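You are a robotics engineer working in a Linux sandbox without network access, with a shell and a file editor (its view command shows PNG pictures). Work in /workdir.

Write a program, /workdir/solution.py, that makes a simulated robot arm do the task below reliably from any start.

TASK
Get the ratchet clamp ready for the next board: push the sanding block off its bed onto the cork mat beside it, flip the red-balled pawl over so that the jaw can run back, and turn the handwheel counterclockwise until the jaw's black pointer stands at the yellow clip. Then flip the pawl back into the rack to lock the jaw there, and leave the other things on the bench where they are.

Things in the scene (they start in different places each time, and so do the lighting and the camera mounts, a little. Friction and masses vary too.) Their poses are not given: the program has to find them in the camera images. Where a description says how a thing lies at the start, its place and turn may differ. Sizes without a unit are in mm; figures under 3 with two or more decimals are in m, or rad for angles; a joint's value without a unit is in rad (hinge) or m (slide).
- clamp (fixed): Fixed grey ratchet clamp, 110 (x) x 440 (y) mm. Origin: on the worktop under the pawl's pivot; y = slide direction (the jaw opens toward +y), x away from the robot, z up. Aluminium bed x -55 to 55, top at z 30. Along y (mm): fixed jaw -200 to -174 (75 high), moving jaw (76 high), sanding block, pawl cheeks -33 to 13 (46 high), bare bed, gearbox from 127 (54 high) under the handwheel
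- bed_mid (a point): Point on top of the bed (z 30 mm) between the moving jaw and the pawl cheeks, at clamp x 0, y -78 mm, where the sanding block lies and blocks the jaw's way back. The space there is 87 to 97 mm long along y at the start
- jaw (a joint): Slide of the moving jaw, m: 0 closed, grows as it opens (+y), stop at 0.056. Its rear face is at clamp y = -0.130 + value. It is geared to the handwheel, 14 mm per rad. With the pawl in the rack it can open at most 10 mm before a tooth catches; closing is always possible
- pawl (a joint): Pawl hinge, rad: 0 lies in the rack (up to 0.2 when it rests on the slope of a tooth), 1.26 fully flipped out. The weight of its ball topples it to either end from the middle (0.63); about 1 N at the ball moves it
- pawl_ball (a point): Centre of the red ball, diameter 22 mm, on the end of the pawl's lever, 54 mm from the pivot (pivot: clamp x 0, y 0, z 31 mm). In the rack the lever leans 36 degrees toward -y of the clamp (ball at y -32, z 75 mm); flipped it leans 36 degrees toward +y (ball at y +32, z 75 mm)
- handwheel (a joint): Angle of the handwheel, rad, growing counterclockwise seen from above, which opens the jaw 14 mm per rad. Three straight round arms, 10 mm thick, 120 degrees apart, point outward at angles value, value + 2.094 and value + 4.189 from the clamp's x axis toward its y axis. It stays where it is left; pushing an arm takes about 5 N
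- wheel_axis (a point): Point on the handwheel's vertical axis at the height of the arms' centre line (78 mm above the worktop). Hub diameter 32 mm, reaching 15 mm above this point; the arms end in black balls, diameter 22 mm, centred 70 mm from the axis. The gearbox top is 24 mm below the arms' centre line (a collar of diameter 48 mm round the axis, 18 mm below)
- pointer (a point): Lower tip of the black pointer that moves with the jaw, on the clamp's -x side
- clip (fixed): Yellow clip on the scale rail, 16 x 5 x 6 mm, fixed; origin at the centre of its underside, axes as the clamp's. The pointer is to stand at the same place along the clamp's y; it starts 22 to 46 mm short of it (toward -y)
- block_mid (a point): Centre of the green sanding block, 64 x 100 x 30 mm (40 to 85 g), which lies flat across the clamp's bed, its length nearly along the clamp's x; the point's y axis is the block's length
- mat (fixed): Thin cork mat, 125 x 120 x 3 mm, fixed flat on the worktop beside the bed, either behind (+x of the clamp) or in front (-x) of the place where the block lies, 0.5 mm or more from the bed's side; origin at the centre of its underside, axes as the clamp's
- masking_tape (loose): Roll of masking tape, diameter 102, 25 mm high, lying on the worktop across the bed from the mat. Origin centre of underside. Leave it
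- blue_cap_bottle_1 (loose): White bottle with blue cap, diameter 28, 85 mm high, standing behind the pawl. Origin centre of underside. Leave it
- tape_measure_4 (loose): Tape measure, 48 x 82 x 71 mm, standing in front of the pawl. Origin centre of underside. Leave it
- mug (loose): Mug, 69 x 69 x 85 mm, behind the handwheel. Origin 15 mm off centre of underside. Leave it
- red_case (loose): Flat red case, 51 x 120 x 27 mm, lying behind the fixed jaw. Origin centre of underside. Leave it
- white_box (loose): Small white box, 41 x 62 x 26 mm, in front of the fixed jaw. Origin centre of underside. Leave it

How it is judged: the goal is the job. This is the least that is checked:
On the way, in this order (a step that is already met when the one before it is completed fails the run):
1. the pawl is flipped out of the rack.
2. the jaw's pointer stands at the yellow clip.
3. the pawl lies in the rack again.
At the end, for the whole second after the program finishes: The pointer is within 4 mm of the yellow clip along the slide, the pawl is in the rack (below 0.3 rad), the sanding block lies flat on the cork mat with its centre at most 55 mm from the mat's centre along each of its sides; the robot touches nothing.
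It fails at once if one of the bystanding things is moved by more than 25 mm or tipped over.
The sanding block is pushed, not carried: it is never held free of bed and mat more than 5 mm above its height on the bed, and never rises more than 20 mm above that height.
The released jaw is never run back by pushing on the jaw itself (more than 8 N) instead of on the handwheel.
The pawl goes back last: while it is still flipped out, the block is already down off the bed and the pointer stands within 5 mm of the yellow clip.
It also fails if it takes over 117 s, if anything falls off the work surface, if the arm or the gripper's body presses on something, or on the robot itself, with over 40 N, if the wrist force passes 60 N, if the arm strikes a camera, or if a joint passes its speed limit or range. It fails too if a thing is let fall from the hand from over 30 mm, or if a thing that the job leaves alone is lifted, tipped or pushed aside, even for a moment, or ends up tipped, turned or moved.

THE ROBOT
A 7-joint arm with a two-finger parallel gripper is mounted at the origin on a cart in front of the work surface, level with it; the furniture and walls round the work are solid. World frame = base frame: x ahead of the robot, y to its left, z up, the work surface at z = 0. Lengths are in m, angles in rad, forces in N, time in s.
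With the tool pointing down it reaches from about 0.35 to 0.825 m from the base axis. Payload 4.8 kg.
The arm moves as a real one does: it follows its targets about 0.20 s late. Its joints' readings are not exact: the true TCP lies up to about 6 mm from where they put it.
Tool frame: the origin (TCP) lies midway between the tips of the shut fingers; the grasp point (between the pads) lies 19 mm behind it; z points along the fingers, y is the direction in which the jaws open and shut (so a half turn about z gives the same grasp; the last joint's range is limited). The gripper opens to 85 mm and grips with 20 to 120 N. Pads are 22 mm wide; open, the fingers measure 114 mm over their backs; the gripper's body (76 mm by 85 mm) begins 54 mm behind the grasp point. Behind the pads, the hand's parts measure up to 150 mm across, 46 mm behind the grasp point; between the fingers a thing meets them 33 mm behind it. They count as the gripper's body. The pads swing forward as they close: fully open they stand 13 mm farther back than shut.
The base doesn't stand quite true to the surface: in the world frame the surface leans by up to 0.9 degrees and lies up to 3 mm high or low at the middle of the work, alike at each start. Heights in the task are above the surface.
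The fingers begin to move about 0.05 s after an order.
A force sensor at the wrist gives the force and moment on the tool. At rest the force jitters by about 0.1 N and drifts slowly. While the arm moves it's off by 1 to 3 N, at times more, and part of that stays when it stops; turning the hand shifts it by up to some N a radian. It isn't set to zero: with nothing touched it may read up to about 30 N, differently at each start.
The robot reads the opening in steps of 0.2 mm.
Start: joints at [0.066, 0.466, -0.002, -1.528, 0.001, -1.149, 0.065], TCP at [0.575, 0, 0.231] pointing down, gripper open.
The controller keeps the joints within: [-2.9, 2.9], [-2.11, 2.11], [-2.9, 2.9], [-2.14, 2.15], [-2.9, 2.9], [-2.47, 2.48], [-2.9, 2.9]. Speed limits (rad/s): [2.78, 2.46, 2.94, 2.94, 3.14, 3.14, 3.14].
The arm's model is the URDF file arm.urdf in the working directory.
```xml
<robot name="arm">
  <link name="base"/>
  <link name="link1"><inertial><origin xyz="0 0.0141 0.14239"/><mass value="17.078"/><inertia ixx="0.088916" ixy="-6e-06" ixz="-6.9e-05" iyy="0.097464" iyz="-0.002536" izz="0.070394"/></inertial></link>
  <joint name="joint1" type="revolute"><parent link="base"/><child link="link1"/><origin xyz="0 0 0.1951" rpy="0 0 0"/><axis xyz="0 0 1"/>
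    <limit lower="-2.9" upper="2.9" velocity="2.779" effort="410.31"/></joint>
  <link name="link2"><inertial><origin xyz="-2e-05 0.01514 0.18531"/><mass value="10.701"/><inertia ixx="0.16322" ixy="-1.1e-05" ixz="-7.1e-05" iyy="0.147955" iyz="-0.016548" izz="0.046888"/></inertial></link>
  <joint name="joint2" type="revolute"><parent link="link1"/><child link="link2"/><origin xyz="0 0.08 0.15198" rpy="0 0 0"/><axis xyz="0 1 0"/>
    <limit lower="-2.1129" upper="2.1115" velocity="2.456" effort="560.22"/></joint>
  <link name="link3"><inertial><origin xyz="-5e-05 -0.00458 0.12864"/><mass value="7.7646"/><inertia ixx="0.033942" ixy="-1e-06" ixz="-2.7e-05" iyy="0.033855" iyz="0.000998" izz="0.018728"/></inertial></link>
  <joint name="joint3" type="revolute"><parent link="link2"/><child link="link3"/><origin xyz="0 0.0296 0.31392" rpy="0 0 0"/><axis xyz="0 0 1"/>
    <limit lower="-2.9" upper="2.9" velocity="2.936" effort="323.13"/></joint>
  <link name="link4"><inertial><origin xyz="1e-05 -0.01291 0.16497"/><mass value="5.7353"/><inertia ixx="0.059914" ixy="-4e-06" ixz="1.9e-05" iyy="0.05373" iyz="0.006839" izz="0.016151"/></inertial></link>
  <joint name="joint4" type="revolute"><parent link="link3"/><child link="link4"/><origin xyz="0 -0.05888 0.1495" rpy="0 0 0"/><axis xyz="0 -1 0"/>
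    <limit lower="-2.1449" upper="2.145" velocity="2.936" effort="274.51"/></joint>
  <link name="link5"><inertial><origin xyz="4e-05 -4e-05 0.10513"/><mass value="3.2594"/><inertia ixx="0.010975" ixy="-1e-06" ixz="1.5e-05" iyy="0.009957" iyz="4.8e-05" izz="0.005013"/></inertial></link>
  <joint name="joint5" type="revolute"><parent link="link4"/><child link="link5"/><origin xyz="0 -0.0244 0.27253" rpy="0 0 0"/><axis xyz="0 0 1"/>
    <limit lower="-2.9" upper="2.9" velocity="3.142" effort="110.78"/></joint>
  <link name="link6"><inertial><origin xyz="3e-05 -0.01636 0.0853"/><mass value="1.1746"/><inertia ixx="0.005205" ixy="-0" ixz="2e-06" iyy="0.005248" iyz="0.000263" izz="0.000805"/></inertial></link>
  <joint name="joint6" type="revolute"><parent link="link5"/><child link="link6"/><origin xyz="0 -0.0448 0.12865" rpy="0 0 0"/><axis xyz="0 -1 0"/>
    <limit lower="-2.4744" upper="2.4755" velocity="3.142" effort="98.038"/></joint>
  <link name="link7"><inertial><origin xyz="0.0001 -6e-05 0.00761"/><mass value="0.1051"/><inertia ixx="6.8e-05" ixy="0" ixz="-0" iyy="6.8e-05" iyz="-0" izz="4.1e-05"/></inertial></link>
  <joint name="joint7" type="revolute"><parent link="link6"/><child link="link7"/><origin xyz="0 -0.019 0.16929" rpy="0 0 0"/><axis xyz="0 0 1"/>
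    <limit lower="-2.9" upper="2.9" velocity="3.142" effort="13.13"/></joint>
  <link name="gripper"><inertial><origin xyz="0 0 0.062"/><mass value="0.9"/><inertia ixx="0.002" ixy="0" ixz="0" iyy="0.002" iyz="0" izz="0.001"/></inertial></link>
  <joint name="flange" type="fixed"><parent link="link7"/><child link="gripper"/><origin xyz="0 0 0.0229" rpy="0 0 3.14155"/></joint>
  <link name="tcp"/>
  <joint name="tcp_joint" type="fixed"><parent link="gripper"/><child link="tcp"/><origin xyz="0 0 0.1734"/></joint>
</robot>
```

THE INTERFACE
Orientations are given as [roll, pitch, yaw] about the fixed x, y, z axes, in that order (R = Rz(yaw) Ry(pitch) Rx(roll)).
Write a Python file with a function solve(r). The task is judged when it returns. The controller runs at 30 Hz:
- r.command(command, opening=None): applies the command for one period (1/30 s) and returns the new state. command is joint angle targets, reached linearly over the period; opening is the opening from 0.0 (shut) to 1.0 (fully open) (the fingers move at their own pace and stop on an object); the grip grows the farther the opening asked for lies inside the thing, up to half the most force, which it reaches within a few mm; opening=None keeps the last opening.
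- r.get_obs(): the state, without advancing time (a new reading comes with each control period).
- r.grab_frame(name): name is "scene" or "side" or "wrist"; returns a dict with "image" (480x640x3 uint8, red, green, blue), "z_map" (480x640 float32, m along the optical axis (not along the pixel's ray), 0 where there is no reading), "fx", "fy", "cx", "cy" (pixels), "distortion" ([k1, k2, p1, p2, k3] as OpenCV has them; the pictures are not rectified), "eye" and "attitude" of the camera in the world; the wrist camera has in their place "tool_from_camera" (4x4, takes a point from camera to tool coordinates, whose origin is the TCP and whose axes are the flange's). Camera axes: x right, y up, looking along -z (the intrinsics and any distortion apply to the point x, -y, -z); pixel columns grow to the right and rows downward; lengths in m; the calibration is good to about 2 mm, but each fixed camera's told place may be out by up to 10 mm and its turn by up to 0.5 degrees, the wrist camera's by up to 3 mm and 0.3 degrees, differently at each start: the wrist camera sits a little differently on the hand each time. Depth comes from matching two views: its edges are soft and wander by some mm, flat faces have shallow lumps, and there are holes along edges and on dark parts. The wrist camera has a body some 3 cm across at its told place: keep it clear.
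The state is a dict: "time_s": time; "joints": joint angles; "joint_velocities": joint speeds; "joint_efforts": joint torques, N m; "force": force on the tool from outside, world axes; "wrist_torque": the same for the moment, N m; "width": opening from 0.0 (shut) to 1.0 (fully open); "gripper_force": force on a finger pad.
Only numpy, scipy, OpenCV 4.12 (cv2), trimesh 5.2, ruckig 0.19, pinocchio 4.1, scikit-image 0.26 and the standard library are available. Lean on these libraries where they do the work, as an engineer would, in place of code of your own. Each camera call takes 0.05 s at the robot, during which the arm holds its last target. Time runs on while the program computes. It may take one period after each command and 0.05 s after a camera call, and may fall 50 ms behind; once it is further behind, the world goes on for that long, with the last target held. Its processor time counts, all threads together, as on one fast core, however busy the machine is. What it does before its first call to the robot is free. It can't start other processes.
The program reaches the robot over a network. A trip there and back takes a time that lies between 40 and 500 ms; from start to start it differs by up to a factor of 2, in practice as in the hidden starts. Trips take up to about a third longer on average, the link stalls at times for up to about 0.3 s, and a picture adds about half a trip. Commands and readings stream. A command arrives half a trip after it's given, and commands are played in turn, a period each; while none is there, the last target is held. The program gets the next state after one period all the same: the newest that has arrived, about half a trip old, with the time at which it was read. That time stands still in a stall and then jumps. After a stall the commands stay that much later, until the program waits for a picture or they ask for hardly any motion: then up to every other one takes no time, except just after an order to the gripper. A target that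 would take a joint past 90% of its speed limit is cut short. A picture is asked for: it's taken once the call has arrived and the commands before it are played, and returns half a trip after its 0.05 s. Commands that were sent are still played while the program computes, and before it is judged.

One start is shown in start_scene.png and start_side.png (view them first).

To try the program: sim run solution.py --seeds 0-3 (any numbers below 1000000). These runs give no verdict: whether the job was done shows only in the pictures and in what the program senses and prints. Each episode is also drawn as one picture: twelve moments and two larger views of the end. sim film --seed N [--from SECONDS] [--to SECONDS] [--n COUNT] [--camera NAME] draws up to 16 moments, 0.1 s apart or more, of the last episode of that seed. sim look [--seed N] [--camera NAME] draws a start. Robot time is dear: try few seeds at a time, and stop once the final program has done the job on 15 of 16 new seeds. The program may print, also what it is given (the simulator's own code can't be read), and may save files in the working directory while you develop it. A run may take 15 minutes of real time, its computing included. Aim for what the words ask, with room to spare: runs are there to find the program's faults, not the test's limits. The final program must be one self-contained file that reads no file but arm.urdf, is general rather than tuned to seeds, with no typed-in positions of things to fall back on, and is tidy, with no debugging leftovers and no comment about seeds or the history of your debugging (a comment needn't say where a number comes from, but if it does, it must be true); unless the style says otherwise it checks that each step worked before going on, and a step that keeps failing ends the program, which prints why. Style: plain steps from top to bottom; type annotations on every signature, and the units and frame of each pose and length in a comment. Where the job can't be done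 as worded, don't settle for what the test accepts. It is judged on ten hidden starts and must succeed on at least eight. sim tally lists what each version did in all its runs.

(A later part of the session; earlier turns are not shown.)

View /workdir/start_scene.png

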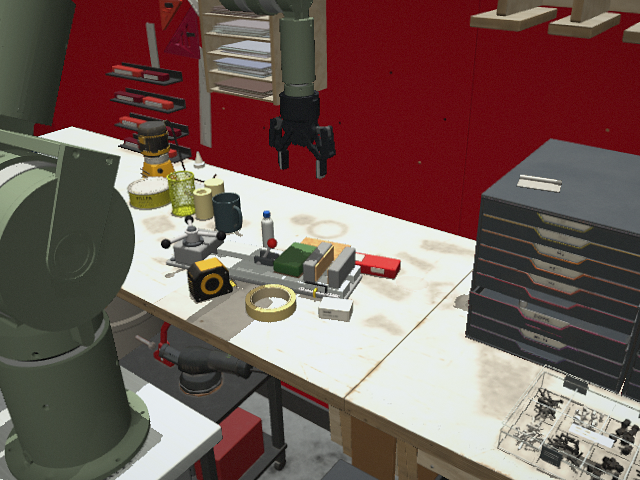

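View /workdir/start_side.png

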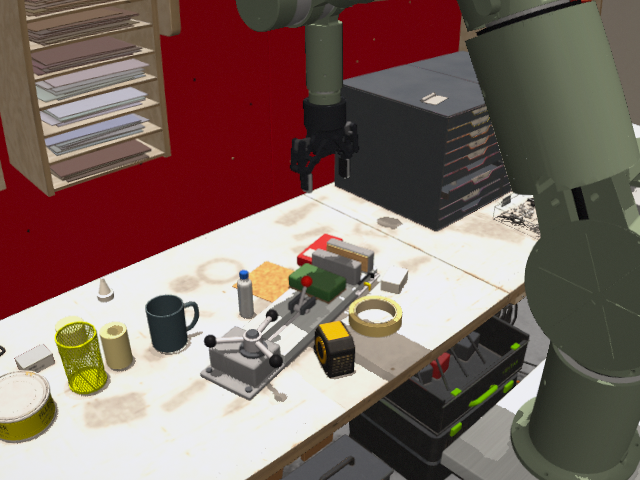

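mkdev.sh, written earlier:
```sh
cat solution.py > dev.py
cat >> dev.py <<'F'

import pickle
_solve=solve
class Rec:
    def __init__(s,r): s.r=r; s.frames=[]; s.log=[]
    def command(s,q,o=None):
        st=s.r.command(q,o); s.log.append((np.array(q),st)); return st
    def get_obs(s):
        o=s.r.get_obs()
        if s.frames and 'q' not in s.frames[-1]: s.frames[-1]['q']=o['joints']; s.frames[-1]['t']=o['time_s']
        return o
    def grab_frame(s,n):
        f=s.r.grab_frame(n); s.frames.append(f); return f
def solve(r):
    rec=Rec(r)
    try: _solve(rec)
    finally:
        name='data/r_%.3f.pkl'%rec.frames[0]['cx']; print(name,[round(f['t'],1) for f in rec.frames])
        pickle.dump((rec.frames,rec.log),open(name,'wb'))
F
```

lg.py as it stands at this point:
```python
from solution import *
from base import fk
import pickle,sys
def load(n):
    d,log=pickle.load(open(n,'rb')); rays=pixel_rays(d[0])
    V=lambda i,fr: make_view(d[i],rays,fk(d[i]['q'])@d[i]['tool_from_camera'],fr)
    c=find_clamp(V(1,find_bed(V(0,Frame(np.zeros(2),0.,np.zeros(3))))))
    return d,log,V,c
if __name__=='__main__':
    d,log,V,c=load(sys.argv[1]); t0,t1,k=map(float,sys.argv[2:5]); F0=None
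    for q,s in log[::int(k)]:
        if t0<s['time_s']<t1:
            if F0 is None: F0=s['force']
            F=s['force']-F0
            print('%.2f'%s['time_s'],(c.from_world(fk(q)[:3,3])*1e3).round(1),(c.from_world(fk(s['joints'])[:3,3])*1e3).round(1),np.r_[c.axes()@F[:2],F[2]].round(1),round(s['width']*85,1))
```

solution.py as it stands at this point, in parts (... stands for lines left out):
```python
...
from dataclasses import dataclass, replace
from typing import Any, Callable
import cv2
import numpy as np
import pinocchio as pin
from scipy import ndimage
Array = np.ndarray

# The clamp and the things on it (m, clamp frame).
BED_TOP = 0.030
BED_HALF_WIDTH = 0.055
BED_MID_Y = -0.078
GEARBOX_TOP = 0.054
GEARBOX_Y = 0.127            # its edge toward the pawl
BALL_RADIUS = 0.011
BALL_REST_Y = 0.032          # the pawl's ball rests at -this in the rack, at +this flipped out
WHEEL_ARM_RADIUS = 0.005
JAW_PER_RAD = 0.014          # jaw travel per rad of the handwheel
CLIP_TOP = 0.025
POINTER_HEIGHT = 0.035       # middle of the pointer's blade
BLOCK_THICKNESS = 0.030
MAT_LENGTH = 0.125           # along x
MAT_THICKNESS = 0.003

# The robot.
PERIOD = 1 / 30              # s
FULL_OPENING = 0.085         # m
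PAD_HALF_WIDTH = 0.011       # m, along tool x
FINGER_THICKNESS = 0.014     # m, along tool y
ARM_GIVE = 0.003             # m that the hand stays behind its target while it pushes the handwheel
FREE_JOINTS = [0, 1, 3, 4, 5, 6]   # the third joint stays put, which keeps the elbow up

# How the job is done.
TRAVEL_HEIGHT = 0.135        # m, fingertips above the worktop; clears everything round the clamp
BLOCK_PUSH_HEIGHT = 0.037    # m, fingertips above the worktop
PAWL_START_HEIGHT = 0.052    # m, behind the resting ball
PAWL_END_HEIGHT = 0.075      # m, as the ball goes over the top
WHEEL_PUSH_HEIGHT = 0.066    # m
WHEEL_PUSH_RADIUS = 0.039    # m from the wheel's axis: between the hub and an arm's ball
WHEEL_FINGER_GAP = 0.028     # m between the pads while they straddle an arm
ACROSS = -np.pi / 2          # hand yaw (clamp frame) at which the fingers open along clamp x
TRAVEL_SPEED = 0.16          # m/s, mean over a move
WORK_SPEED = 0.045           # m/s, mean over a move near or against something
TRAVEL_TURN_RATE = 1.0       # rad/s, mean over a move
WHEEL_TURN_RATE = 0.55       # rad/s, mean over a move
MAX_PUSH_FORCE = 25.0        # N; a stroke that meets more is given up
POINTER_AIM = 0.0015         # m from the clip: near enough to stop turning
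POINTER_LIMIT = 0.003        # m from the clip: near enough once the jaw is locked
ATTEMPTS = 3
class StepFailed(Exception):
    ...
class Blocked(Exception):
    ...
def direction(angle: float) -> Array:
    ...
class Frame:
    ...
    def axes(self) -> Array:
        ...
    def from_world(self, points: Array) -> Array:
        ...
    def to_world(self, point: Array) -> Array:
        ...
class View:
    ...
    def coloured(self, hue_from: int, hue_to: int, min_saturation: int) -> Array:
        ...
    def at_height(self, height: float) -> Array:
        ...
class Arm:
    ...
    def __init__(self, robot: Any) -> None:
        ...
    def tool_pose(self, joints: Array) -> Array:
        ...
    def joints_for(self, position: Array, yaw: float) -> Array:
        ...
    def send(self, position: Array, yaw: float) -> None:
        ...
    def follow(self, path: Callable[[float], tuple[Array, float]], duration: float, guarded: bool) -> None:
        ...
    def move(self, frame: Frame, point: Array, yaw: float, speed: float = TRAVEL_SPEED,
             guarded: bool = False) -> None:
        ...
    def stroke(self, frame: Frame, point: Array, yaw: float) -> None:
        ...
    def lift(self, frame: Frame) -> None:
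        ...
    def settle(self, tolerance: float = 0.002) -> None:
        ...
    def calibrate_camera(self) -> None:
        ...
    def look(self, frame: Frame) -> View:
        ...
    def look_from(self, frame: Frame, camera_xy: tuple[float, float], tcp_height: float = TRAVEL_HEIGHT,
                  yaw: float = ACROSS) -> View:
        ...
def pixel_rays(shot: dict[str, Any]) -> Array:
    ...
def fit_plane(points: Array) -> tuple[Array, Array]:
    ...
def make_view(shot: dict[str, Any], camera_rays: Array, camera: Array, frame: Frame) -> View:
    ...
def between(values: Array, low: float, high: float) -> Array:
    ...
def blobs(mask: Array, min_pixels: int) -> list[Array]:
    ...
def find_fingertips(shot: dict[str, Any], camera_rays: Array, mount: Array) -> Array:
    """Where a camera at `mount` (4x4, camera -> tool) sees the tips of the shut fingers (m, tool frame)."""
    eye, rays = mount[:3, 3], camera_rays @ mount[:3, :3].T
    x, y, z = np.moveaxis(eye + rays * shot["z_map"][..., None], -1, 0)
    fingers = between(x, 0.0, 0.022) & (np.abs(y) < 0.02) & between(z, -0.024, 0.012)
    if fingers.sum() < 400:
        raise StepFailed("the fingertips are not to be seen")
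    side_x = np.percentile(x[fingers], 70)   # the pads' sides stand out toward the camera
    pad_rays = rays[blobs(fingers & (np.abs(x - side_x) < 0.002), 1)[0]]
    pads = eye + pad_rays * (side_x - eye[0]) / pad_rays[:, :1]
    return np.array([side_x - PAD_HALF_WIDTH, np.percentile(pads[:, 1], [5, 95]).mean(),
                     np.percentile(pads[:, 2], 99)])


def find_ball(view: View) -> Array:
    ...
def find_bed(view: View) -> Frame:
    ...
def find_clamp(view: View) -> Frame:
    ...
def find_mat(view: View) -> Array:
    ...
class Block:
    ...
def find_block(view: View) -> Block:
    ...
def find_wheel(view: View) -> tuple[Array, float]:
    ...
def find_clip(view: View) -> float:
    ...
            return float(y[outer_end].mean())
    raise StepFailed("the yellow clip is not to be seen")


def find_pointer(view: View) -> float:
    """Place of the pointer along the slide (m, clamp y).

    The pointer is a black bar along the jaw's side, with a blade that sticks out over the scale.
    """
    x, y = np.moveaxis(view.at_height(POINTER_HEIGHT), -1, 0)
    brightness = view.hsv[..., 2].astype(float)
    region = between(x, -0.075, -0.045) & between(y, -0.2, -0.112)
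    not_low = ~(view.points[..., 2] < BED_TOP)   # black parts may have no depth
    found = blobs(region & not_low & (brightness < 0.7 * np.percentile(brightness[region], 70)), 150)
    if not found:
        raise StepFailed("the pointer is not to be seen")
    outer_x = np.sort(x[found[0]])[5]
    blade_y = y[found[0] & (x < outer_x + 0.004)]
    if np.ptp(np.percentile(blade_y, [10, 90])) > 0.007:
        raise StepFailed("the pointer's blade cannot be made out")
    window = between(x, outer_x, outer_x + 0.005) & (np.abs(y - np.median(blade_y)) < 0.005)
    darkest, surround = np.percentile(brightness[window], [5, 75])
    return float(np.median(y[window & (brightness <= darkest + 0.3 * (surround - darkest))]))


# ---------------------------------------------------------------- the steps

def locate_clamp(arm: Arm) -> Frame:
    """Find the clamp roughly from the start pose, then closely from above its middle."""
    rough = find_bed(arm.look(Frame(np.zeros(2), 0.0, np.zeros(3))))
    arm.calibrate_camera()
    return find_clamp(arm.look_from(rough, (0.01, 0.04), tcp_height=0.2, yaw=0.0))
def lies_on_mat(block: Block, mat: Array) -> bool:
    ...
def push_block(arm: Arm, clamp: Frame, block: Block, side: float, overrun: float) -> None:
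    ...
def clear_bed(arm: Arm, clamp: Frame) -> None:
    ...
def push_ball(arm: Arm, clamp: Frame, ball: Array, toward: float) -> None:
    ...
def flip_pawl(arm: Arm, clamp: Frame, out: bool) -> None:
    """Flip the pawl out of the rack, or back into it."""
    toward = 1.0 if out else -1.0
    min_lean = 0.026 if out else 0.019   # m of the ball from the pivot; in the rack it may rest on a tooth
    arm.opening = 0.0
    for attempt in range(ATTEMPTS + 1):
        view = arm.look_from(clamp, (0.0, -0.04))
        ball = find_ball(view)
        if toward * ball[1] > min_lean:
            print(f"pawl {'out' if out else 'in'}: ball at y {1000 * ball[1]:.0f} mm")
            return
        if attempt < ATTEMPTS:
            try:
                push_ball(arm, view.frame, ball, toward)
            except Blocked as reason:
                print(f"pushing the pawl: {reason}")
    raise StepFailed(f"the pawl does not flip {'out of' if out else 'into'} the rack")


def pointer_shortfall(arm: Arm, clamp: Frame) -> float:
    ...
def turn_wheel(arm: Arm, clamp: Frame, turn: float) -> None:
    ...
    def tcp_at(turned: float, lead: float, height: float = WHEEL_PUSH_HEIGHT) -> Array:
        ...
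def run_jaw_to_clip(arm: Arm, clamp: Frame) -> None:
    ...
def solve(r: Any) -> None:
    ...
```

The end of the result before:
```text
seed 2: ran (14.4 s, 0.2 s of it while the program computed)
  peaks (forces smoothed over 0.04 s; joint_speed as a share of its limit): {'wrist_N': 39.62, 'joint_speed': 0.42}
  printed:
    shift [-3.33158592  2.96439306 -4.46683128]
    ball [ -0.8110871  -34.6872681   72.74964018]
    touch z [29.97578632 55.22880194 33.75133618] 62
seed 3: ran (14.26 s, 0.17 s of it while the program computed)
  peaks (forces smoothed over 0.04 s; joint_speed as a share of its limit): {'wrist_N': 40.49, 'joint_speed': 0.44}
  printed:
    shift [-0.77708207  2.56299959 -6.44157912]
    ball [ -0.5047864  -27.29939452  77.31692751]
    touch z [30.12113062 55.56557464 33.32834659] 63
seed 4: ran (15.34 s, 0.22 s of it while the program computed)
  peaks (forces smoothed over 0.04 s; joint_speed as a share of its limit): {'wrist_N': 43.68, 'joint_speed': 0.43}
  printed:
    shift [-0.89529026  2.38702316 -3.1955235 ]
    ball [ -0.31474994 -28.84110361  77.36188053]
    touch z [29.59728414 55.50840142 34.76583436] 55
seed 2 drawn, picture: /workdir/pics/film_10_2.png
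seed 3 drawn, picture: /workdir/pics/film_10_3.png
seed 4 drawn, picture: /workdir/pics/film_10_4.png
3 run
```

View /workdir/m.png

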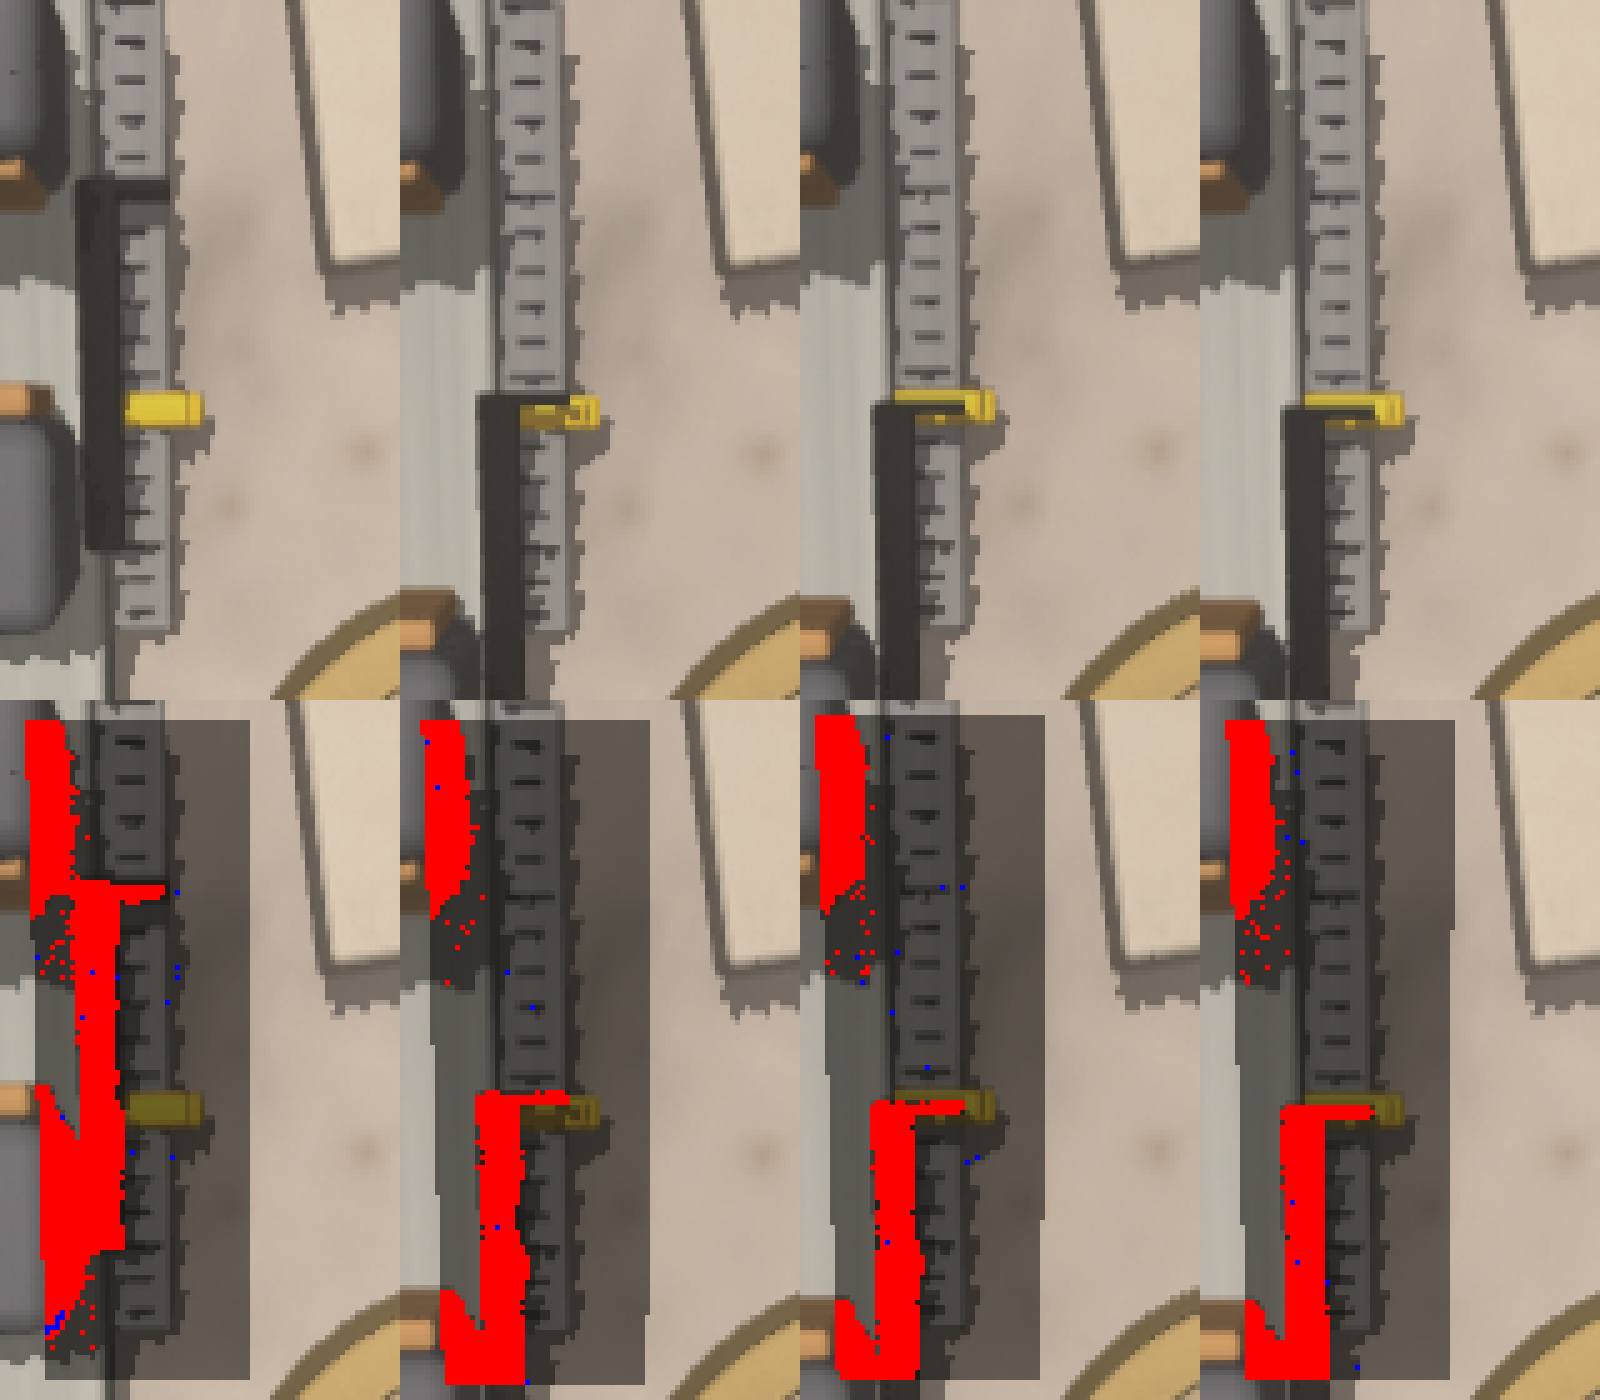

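```bash
cd /workdir; python - <<'E'
s=open('solution.py').read()
def rep(a,b):
    global s
    assert s.count(a)==1,a
    s=s.replace(a,b)
rep("np.percentile(pads[:, 2], 99)])","np.percentile(pads[:, 2], 99) + UNSEEN_TIP])")
rep("FINGER_THICKNESS =","UNSEEN_TIP = 0.005           # m by which the pads reach farther than they appear in the depth map\nFINGER_THICKNESS =")
rep("GEARBOX_Y = 0.127            # its edge toward the pawl","GEARBOX_Y = 0.129            # where its flat top begins, past the rounded edge")
rep("min_lean = 0.026","min_lean = 0.025")
a=s.index("    The pointer is a black bar"); b=s.index("# ---------------------------------------------------------------- the steps")
s=s[:a]+'''    The pointer is a thin blade that sticks out over the scale from the end of a black bar on the
    jaw's side. The bar is thick enough to show in depth; the blade is found by its darkness.
    """
    x, y = np.moveaxis(view.at_height(POINTER_HEIGHT), -1, 0)
    brightness = view.hsv[..., 2].astype(float)
    region = between(x, -0.075, -0.045) & between(y, -0.2, -0.112)
    raised = ~(view.points[..., 2] < BED_TOP + 0.002)   # true without depth too: black parts may have none
    dark = brightness < 0.75 * np.percentile(brightness[region], 70)
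    candidates = blobs(ndimage.binary_opening(region & raised & dark, np.ones((3, 3))), 100)
    if not candidates:
        raise StepFailed("the pointer is not to be seen")
    bar = min(candidates, key=lambda blob: np.percentile(x[blob], 10))   # the jaws lie farther in
    edge_x = np.percentile(x[bar], 10)
    end_y = y[bar & (x < edge_x + 0.002)].min()
    window = between(x, edge_x - 0.008, edge_x - 0.003) & between(y, end_y - 0.003, end_y + 0.005)
    blade = window & (brightness <= np.percentile(brightness[window], 18))
    if np.ptp(np.percentile(y[blade], [25, 75])) > 0.003:
        raise StepFailed("the pointer's blade cannot be made out")
    return float(np.median(y[blade]))


'''+s[b:]
open('solution.py','w').write(s)
E
python - <<'E'
from lg import *
for n,I in (('data/r_60517.pkl',(6,8,10,13)),('data/r_314.552.pkl',(6,8,10,13))):
  d,log,V,c=load(n)
  print([round(1e3*(find_clip(V(i,c))-find_pointer(V(i,c))),1) for i in I])
E
rm data/r_*
python - <<'E'
s=open('mkdev.sh').read()
s=s.replace("f=s.r.grab_frame(n); s.frames.append(f); return f","f=s.r.grab_frame(n); f['t']=s.r.get_obs()['time_s']; s.frames.append(f); return f")
open('mkdev.sh','w').write(s)
s=open('lg.py').read()
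s=s.replace("    V=lambda i,fr: make_view(d[i],rays,fk(d[i]['q'])@d[i]['tool_from_camera'],fr)\n    c=find_clamp(V(1,find_bed(V(0,","    M=d[0]['tool_from_camera'].copy(); M[:3,3]-=find_fingertips(d[2],rays,M)\n    V=lambda i,fr: make_view(d[i],rays,fk(d[i]['q'])@M,fr)\n    c=find_clamp(V(3,find_bed(V(1,")
open('lg.py','w').write(s)
E
sh mkdev.sh; sim run dev.py --seeds 2-5
```

```text
[28.4, 2.3, -0.5, -0.8]
[40.6, 2.7, 0.2, 0.2]
seed 2: ran (76.27 s, 0.73 s of it while the program computed)
  peaks (forces smoothed over 0.04 s; joint_speed as a share of its limit): {'wrist_N': 10.25, 'joint_speed': 0.39}
  printed:
    block [ 9. -3.] mm from the mat's centre, top 30 mm high, tilt 0.2 deg
    pawl out: ball at y 31 mm
    pointer 35.2 mm short of the clip
    pointer 2.7 mm short of the clip
    pointer -1.0 mm short of the clip
    pawl in: ball at y -32 mm
    pointer -0.7 mm short of the clip
    done: the block is on the mat and the jaw is locked at the clip
    data/r_82435.pkl [0.3, 0.7, 1.9, 3.7, 6.6, 17.4, 19.4, 30.0, 32.5, 35.3, 48.6, 51.5, 60.2, 62.2, 72.7, 74.7]
seed 3: ran (83.43 s, 0.84 s of it while the program computed)
  peaks (forces smoothed over 0.04 s; joint_speed as a share of its limit): {'wrist_N': 10.02, 'joint_speed': 0.41}
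  printed:
    block [ 9. -6.] mm from the mat's centre, top 30 mm high, tilt 0.2 deg
    pawl out: ball at y 30 mm
    pointer 30.0 mm short of the clip
    pointer 2.3 mm short of the clip
    pointer -1.8 mm short of the clip
    pointer 0.5 mm short of the clip
    pawl in: ball at y -26 mm
    pointer 0.5 mm short of the clip
    done: the block is on the mat and the jaw is locked at the clip
    data/r_49653.pkl [0.2, 0.6, 1.8, 3.7, 6.5, 17.0, 18.9, 28.1, 29.9, 32.7, 45.1, 47.9, 57.4, 60.2, 69.1, 71.0, 80.0, 81.9]
seed 4: ran (77.18 s, 0.78 s of it while the program computed)
  peaks (forces smoothed over 0.04 s; joint_speed as a share of its limit): {'wrist_N': 11.39, 'joint_speed': 0.43}
  printed:
    block [-12.  -5.] mm from the mat's centre, top 30 mm high, tilt 0.0 deg
    pawl out: ball at y 30 mm
    pointer 28.4 mm short of the clip
    pointer 2.6 mm short of the clip
    pointer -1.3 mm short of the clip
    pawl in: ball at y -28 mm
    pointer -1.5 mm short of the clip
    done: the block is on the mat and the jaw is locked at the clip
    data/r_7103.pkl [0.4, 0.9, 2.3, 4.5, 7.6, 18.3, 20.4, 30.5, 32.7, 35.8, 48.2, 51.3, 61.0, 63.2, 73.3, 75.6]
seed 5: ran (63.25 s, 0.72 s of it while the program computed)
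  peaks (forces smoothed over 0.04 s; joint_speed as a share of its limit): {'wrist_N': 8.51, 'joint_speed': 0.41}
  printed:
    block [ 9. -6.] mm from the mat's centre, top 30 mm high, tilt 0.1 deg
    pawl out: ball at y 30 mm
    pointer 28.7 mm short of the clip
    pointer 0.3 mm short of the clip
    pawl in: ball at y -25 mm
    pointer 0.9 mm short of the clip
    done: the block is on the mat and the jaw is locked at the clip
    data/r_83206.pkl [0.4, 0.9, 2.2, 4.2, 7.2, 18.1, 20.1, 29.9, 32.0, 34.8, 47.0, 49.0, 59.5, 61.7]
seed 2 drawn, picture: /workdir/pics/film_14_2.png
seed 3 drawn, picture: /workdir/pics/film_14_3.png
seed 4 drawn, picture: /workdir/pics/film_14_4.png
seed 5 drawn, picture: /workdir/pics/film_14_5.png
4 run
```

```bash
cd /workdir; python - <<'E'
from lg import *
for n,I in (('82435',(8,10,12)),('49653',(8,10,12,14)),('7103',(8,10,12))):
  d,log,V,c=load(f'data/r_{n}.pkl')
  s=[(find_clip(V(i,c))-find_pointer(V(i,c)))*1e3 for i in I]; w=[find_wheel(V(i+1,c)) for i in I[:-1]]
  print(n,np.round(s,1),[ (np.round(a*1e3,1),round(b,3)) for a,b in w])
  for k in range(len(w)-1):
    dw=w[k+1][1]-w[k][1]; dw+=round((s[k]/14-dw)/2.0944)*2.0944
    print('  cmd',s[k].round(1),'wheel',(dw*14).round(1),'jaw',(s[k]-s[k+1]).round(1))
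E
python lg.py data/r_49653.pkl 51 56 5;  python lg.py data/r_49653.pkl 36 43 8
```

View /workdir/pics/film_14_4.png

```text
82435 [35.2  2.7 -1. ] [(array([-21.6, 164.3]), 0.438), (array([-21.5, 164.5]), 0.77)]
51.12 [-21.1 125.6  64.4] [-21.7 125.2  73. ] [0. 0. 0.] 27.9
51.27 [-16.5 125.5  64.4] [-21.7 125.2  67.4] [ 0.3  0.  -1.3] 27.9
51.44 [ -8.1 125.6  64.4] [-21.8 125.5  64.7] [ 0.5  0.6 -0.7] 27.9
51.61 [ -6.7 126.   64.4] [-22.4 125.5  63.5] [-0.1  0.4 -1. ] 27.9
51.73 [ -5.5 126.5  64.4] [-18.  125.7  63.2] [ 0.2  0.6 -0.2] 27.9
51.92 [ -4.3 126.9  64.4] [ -9.4 125.8  63. ] [-3.1 -1.4  3.5] 28.1
52.12 [ -3.5 127.2  64.4] [ -7.9 126.1  62.9] [-8.2  5.4 -5.6] 28.1
52.28 [ -3.2 127.4  64.4] [ -6.6 126.2  63.6] [-6.9  1.9 -7. ] 28.1
52.43 [ -3.2 127.4  64.4] [ -5.6 126.4  63.5] [-7.6  3.5 -4.7] 28.1
52.61 [ -3.2 127.4  64.4] [ -4.8 126.6  63.5] [-7.4  5.2 -3.5] 28.1
52.76 [ -3.2 127.4  64.4] [ -4.6 126.6  63.5] [-7.1  4.1 -3.5] 28.1
52.93 [ -5.3 127.1  64.4] [ -4.6 126.6  63.5] [-7.1  4.2 -3.9] 28.1
53.11 [ -9.7 126.6  64.4] [ -4.6 126.6  63.5] [-7.3  4.3 -3.9] 28.1
53.28 [-13.8 126.1  64.4] [ -4.6 126.6  63.5] [-7.1  4.3 -4. ] 28.1
53.43 [-15.1 125.9  64.7] [ -5.1 126.5  63.3] [ 0.3 -0.3 -0.2] 27.9
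53.60 [-15.2 125.9  73.3] [-10.2 125.6  62.4] [ 0.8 -0.1 -0.6] 27.9
53.78 [-15.1 125.9  90. ] [-14.4 124.8  64.7] [ 0.7 -0.3 -0.3] 27.9
53.94 [-15.1 125.9 109.4] [-13.3 125.   68.5] [ 1.6  0.5 -0.5] 27.9
54.10 [-15.2 125.9 126.1] [-19.2 124.5  78. ] [ 0.4  0.4 -1.2] 27.9
54.24 [-15.1 125.9 134.7] [-19.2 125.2  94.3] [ 0.  -0.2  0. ] 27.9
54.43 [-16.3 120.  135. ] [-14.4 126.4 118.9] [ 1.2  0.8 -1.2] 27.9
54.62 [-20.4  98.9 135. ] [-14.4 126.4 132.3] [0.8 0.2 0.5] 27.9
54.77 [-26.5  67.1 135. ] [-15.  126.  134.6] [ 0.5  1.4 -0.5] 27.9
54.95 [-33.7  29.7 135. ] [-14.9 112.  135.7] [1.6 0.7 0.2] 27.9
55.10 [-41.1  -8.2 135. ] [-22.7  85.3 135.3] [ 0.6  1.6 -0.8] 27.9
55.25 [-47.5 -41.5 135. ] [-28.6  54.1 136.3] [ 0.2 -0.4 -0.6] 27.9
55.42 [-52.1 -65.2 135. ] [-35.5  16.6 136.6] [0.6 0.9 0.3] 27.9
55.59 [-53.8 -74.2 135. ] [-43.2 -21.6 136.5] [ 0.4  0.9 -1. ] 27.9
55.76 [-53.8 -74.2 135. ] [-49.5 -51.4 137. ] [-0.  -0.5 -0.6] 27.9
55.95 [-53.8 -74.2 135. ] [-53.6 -70.5 137.4] [ 0.4  0.1 -0.6] 27.9
36.12 [-20.7 125.6  64.3] [-22.8 125.6  66.1] [0. 0. 0.] 27.9
36.39 [-15.8 125.7  64.4] [-22.5 125.7  64.5] [-0.3 -0.  -0.3] 27.9
36.67 [ -8.4 127.   64.4] [-22.3 125.7  62.6] [-0.8  0.1 -0.1] 27.9
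36.93 [  0.7 130.4  64.4] [-15.  126.5  62.7] [-5.1  2.   2. ] 28.1
37.16 [  9.6 136.4  64.4] [ -8.6 127.6  62.7] [-4.6 -2.   1.3] 28.1
37.43 [ 14.7 143.   64.4] [ -2.  128.9  62.4] [-6.1  2.6 -0.8] 28.1
37.72 [ 18.5 150.8  64.5] [  7.  132.5  62.7] [-6.4 -1.4  4.6] 28.1
37.98 [ 20.5 159.5  64.5] [ 12.5 138.7  62.6] [-2.6 -5.6 -1.1] 28.1
38.26 [ 20.7 168.1  64.5] [ 17.  146.6  62.6] [-0.2 -7.7 -2.3] 28.1
38.52 [ 19.2 176.1  64.5] [ 19.6 155.   62.7] [ 1.7 -6.9 -1.4] 28.1
38.80 [ 16.5 182.9  64.4] [ 20.3 164.2  62.8] [ 2.6 -6.6 -2.1] 28.1
39.06 [ 13.4 188.1  64.4] [ 19.3 172.1  62.8] [ 5.4 -5.2  1.9] 28.1
39.32 [ 10.6 191.7  64.4] [ 17.8 179.1  62.7] [-3.6 -4.5  0.6] 28.1
39.58 [  8.7 193.7  64.4] [ 16.6 185.   62.6] [-2.7 -4.5  0.2] 28.1
39.85 [  8.2 194.2  64.4] [ 13.5 188.6  61.8] [ 5.2 -2.7  1. ] 28.1
40.08 [  8.2 194.2  64.4] [ 11.6 190.5  61.8] [ 6.5 -2.  -2.5] 28.1
40.38 [  8.2 194.2  64.4] [ 10.9 191.3  61.9] [ 5.9 -2.  -1.9] 28.1
40.66 [  9.2 192.4  64.4] [ 10.9 191.3  61.8] [ 6.1 -2.3 -1.3] 28.1
40.92 [ 12.7 186.2  64.4] [ 10.9 191.3  61.8] [ 5.7 -2.2 -1.3] 28.1
41.20 [ 14.1 183.7  65.5] [ 11.1 190.2  61.8] [ 0.2  0.2 -0.2] 27.9
41.47 [ 14.1 183.7  86.3] [ 12.4 184.3  62. ] [-0.   0.  -0.1] 27.9
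41.70 [ 14.1 183.7 116.7] [ 10.5 183.   68.6] [-1.4 -0.2 -1.1] 27.9
41.98 [ 14.1 183.7 134.7] [ 14.2 184.1  99. ] [ 0.2  0.3 -0.1] 27.9
42.26 [ 11.7 174.9 135. ] [ 15.  184.3 127.5] [-0.3  0.3 -0. ] 27.9
42.52 [  4.4 146.8 135. ] [ 14.6 182.7 134.8] [-0.2  0.3  0. ] 27.9
42.80 [ -6.5 105.7 135. ] [ 11.6 165.  136.3] [ 0.9  0.  -0.2] 27.9
Traceback (most recent call last):
  File "<stdin>", line 8, in <module>
AttributeError: 'float' object has no attribute 'round'
```

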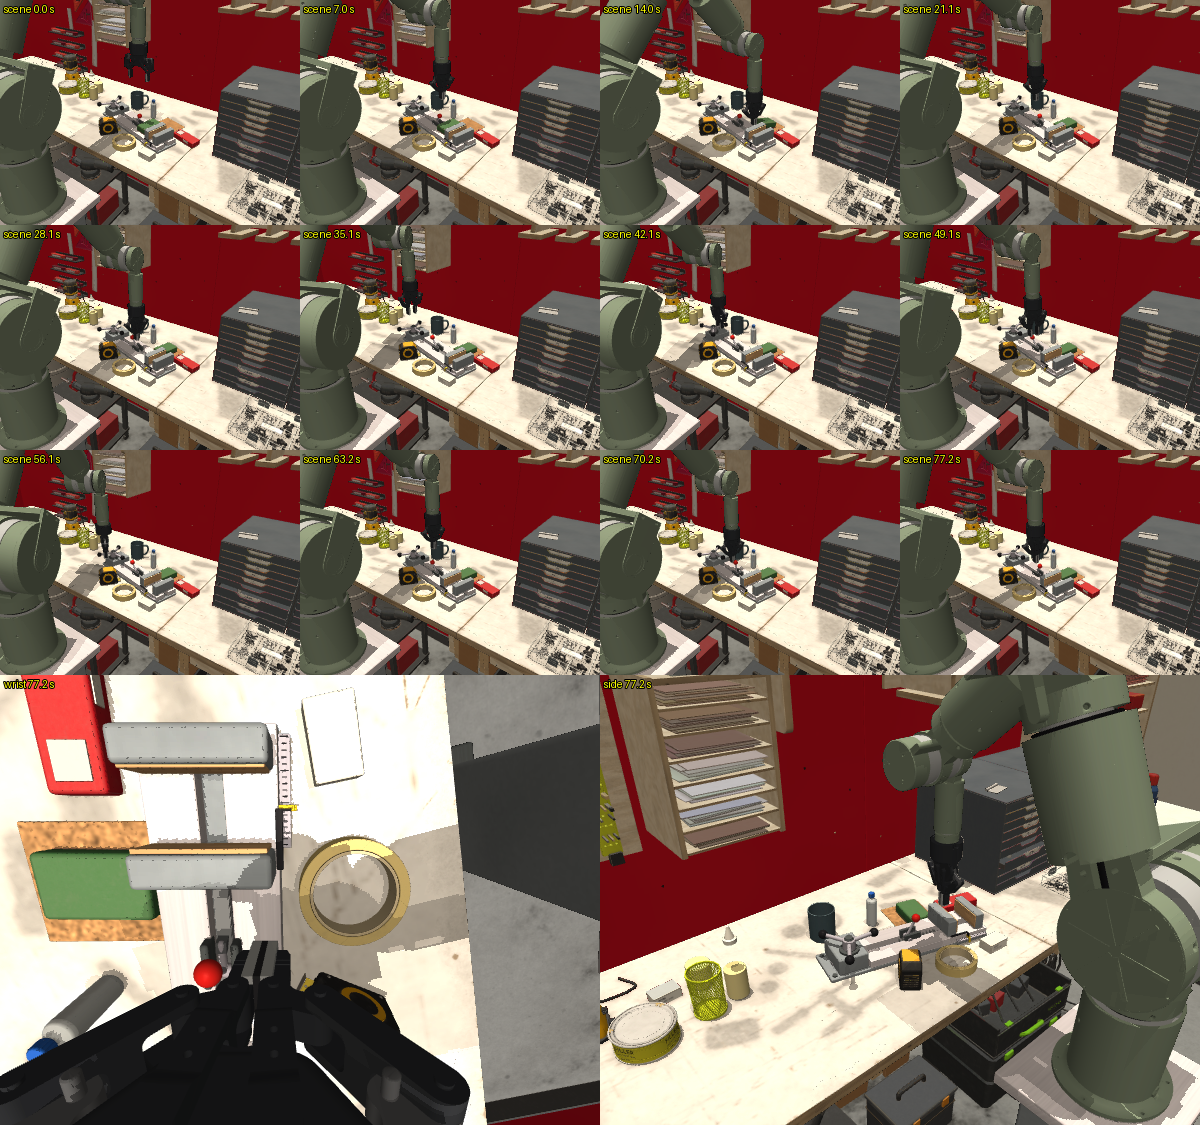

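```bash
cd /workdir; python - <<'E'
from lg import *
for n,I in (('82435',(8,10,12)),('49653',(8,10,12,14)),('7103',(8,10,12)),('83206',(8,10))):
  d,log,V,c=load(f'data/r_{n}.pkl')
  s=np.array([(find_clip(V(i,c))-find_pointer(V(i,c)))*1e3 for i in I]); w=[find_wheel(V(i+1,c)) for i in I[:-1]]
  print(n,np.round(s,1),[ (np.round(a*1e3,1),round(b,3)) for a,b in w],'overview',find_wheel(V(3,c)),'clip',find_clip(V(8,c)))
  for k in range(len(w)-1):
    dw=np.float64(w[k+1][1]-w[k][1]); dw+=round((s[k]/14-dw)/2.0944)*2.0944
    print('  cmd',s[k].round(1),'wheel',(dw*14).round(1),'jaw',(s[k]-s[k+1]).round(1))
  for k in range(len(w)):
    L=[(q,st) for q,st in log if d[I[k]+1]['t']<st['time_s']<d[I[k+1]]['t']]
    P=np.array([c.from_world(fk(st['joints'])[:3,3]) for q,st in L]); Y=np.unwrap([np.arctan2(fk(st['joints'])[1,0],fk(st['joints'])[0,0])-c.yaw for q,st in L])
    low=np.where(P[:,2]<.075)[0]; rel=P[low,:2]-w[k][0]; a=np.unwrap(np.arctan2(rel[:,1],rel[:,0])); j=np.argmax(a*np.sign(s[k]))
    yw=Y[low[j]]; yw+=round((a[j]-yw)/np.pi)*np.pi
    print('   end dir',round(yw,2),'radial',(rel[j]@direction(yw)*1e3).round(1),'lead',(rel[j]@direction(yw+np.pi/2)*1e3).round(1))
E
```

```text
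82435 [35.2  2.7 -1. ] [(array([-21.6, 164.3]), 0.438), (array([-21.5, 164.5]), 0.77)] overview (array([-0.0199593 ,  0.16319207]), 0.43525560432478466) clip -0.14457775976198523
  cmd 35.2 wheel 34.0 jaw 32.5
   end dir 0.85 radial 38.7 lead 6.0
   end dir -1.13 radial 40.7 lead 10.8
49653 [30.   2.3 -1.8  0.5] [(array([-19.9, 164.6]), 0.461), (array([-19.9, 164.6]), 0.48), (array([-19.9, 164.8]), 0.719)] overview (array([-0.01925214,  0.16301222]), 0.45862919526142837) clip -0.1488775533320978
  cmd 30.0 wheel 29.6 jaw 27.7
  cmd 2.3 wheel 3.3 jaw 4.1
   end dir 0.51 radial 39.9 lead 8.3
   end dir -1.45 radial 39.5 lead 10.6
   end dir -1.51 radial 40.4 lead -11.5
7103 [28.4  2.6 -1.3] [(array([-21. , 162.6]), 0.555), (array([-20.8, 162.5]), 0.421)] overview (array([-0.02017346,  0.16227682]), 0.5538018008890014) clip -0.1509201505930219
  cmd 28.4 wheel 27.4 jaw 25.7
   end dir 0.48 radial 39.6 lead 6.6
   end dir 2.71 radial 40.4 lead 10.8
83206 [28.7  0.3] [(array([-21.4, 163.5]), 0.572)] overview (array([-0.01989771,  0.16235981]), 0.5735549301756704) clip -0.15052669907915536
   end dir 0.53 radial 40.2 lead 9.7
```

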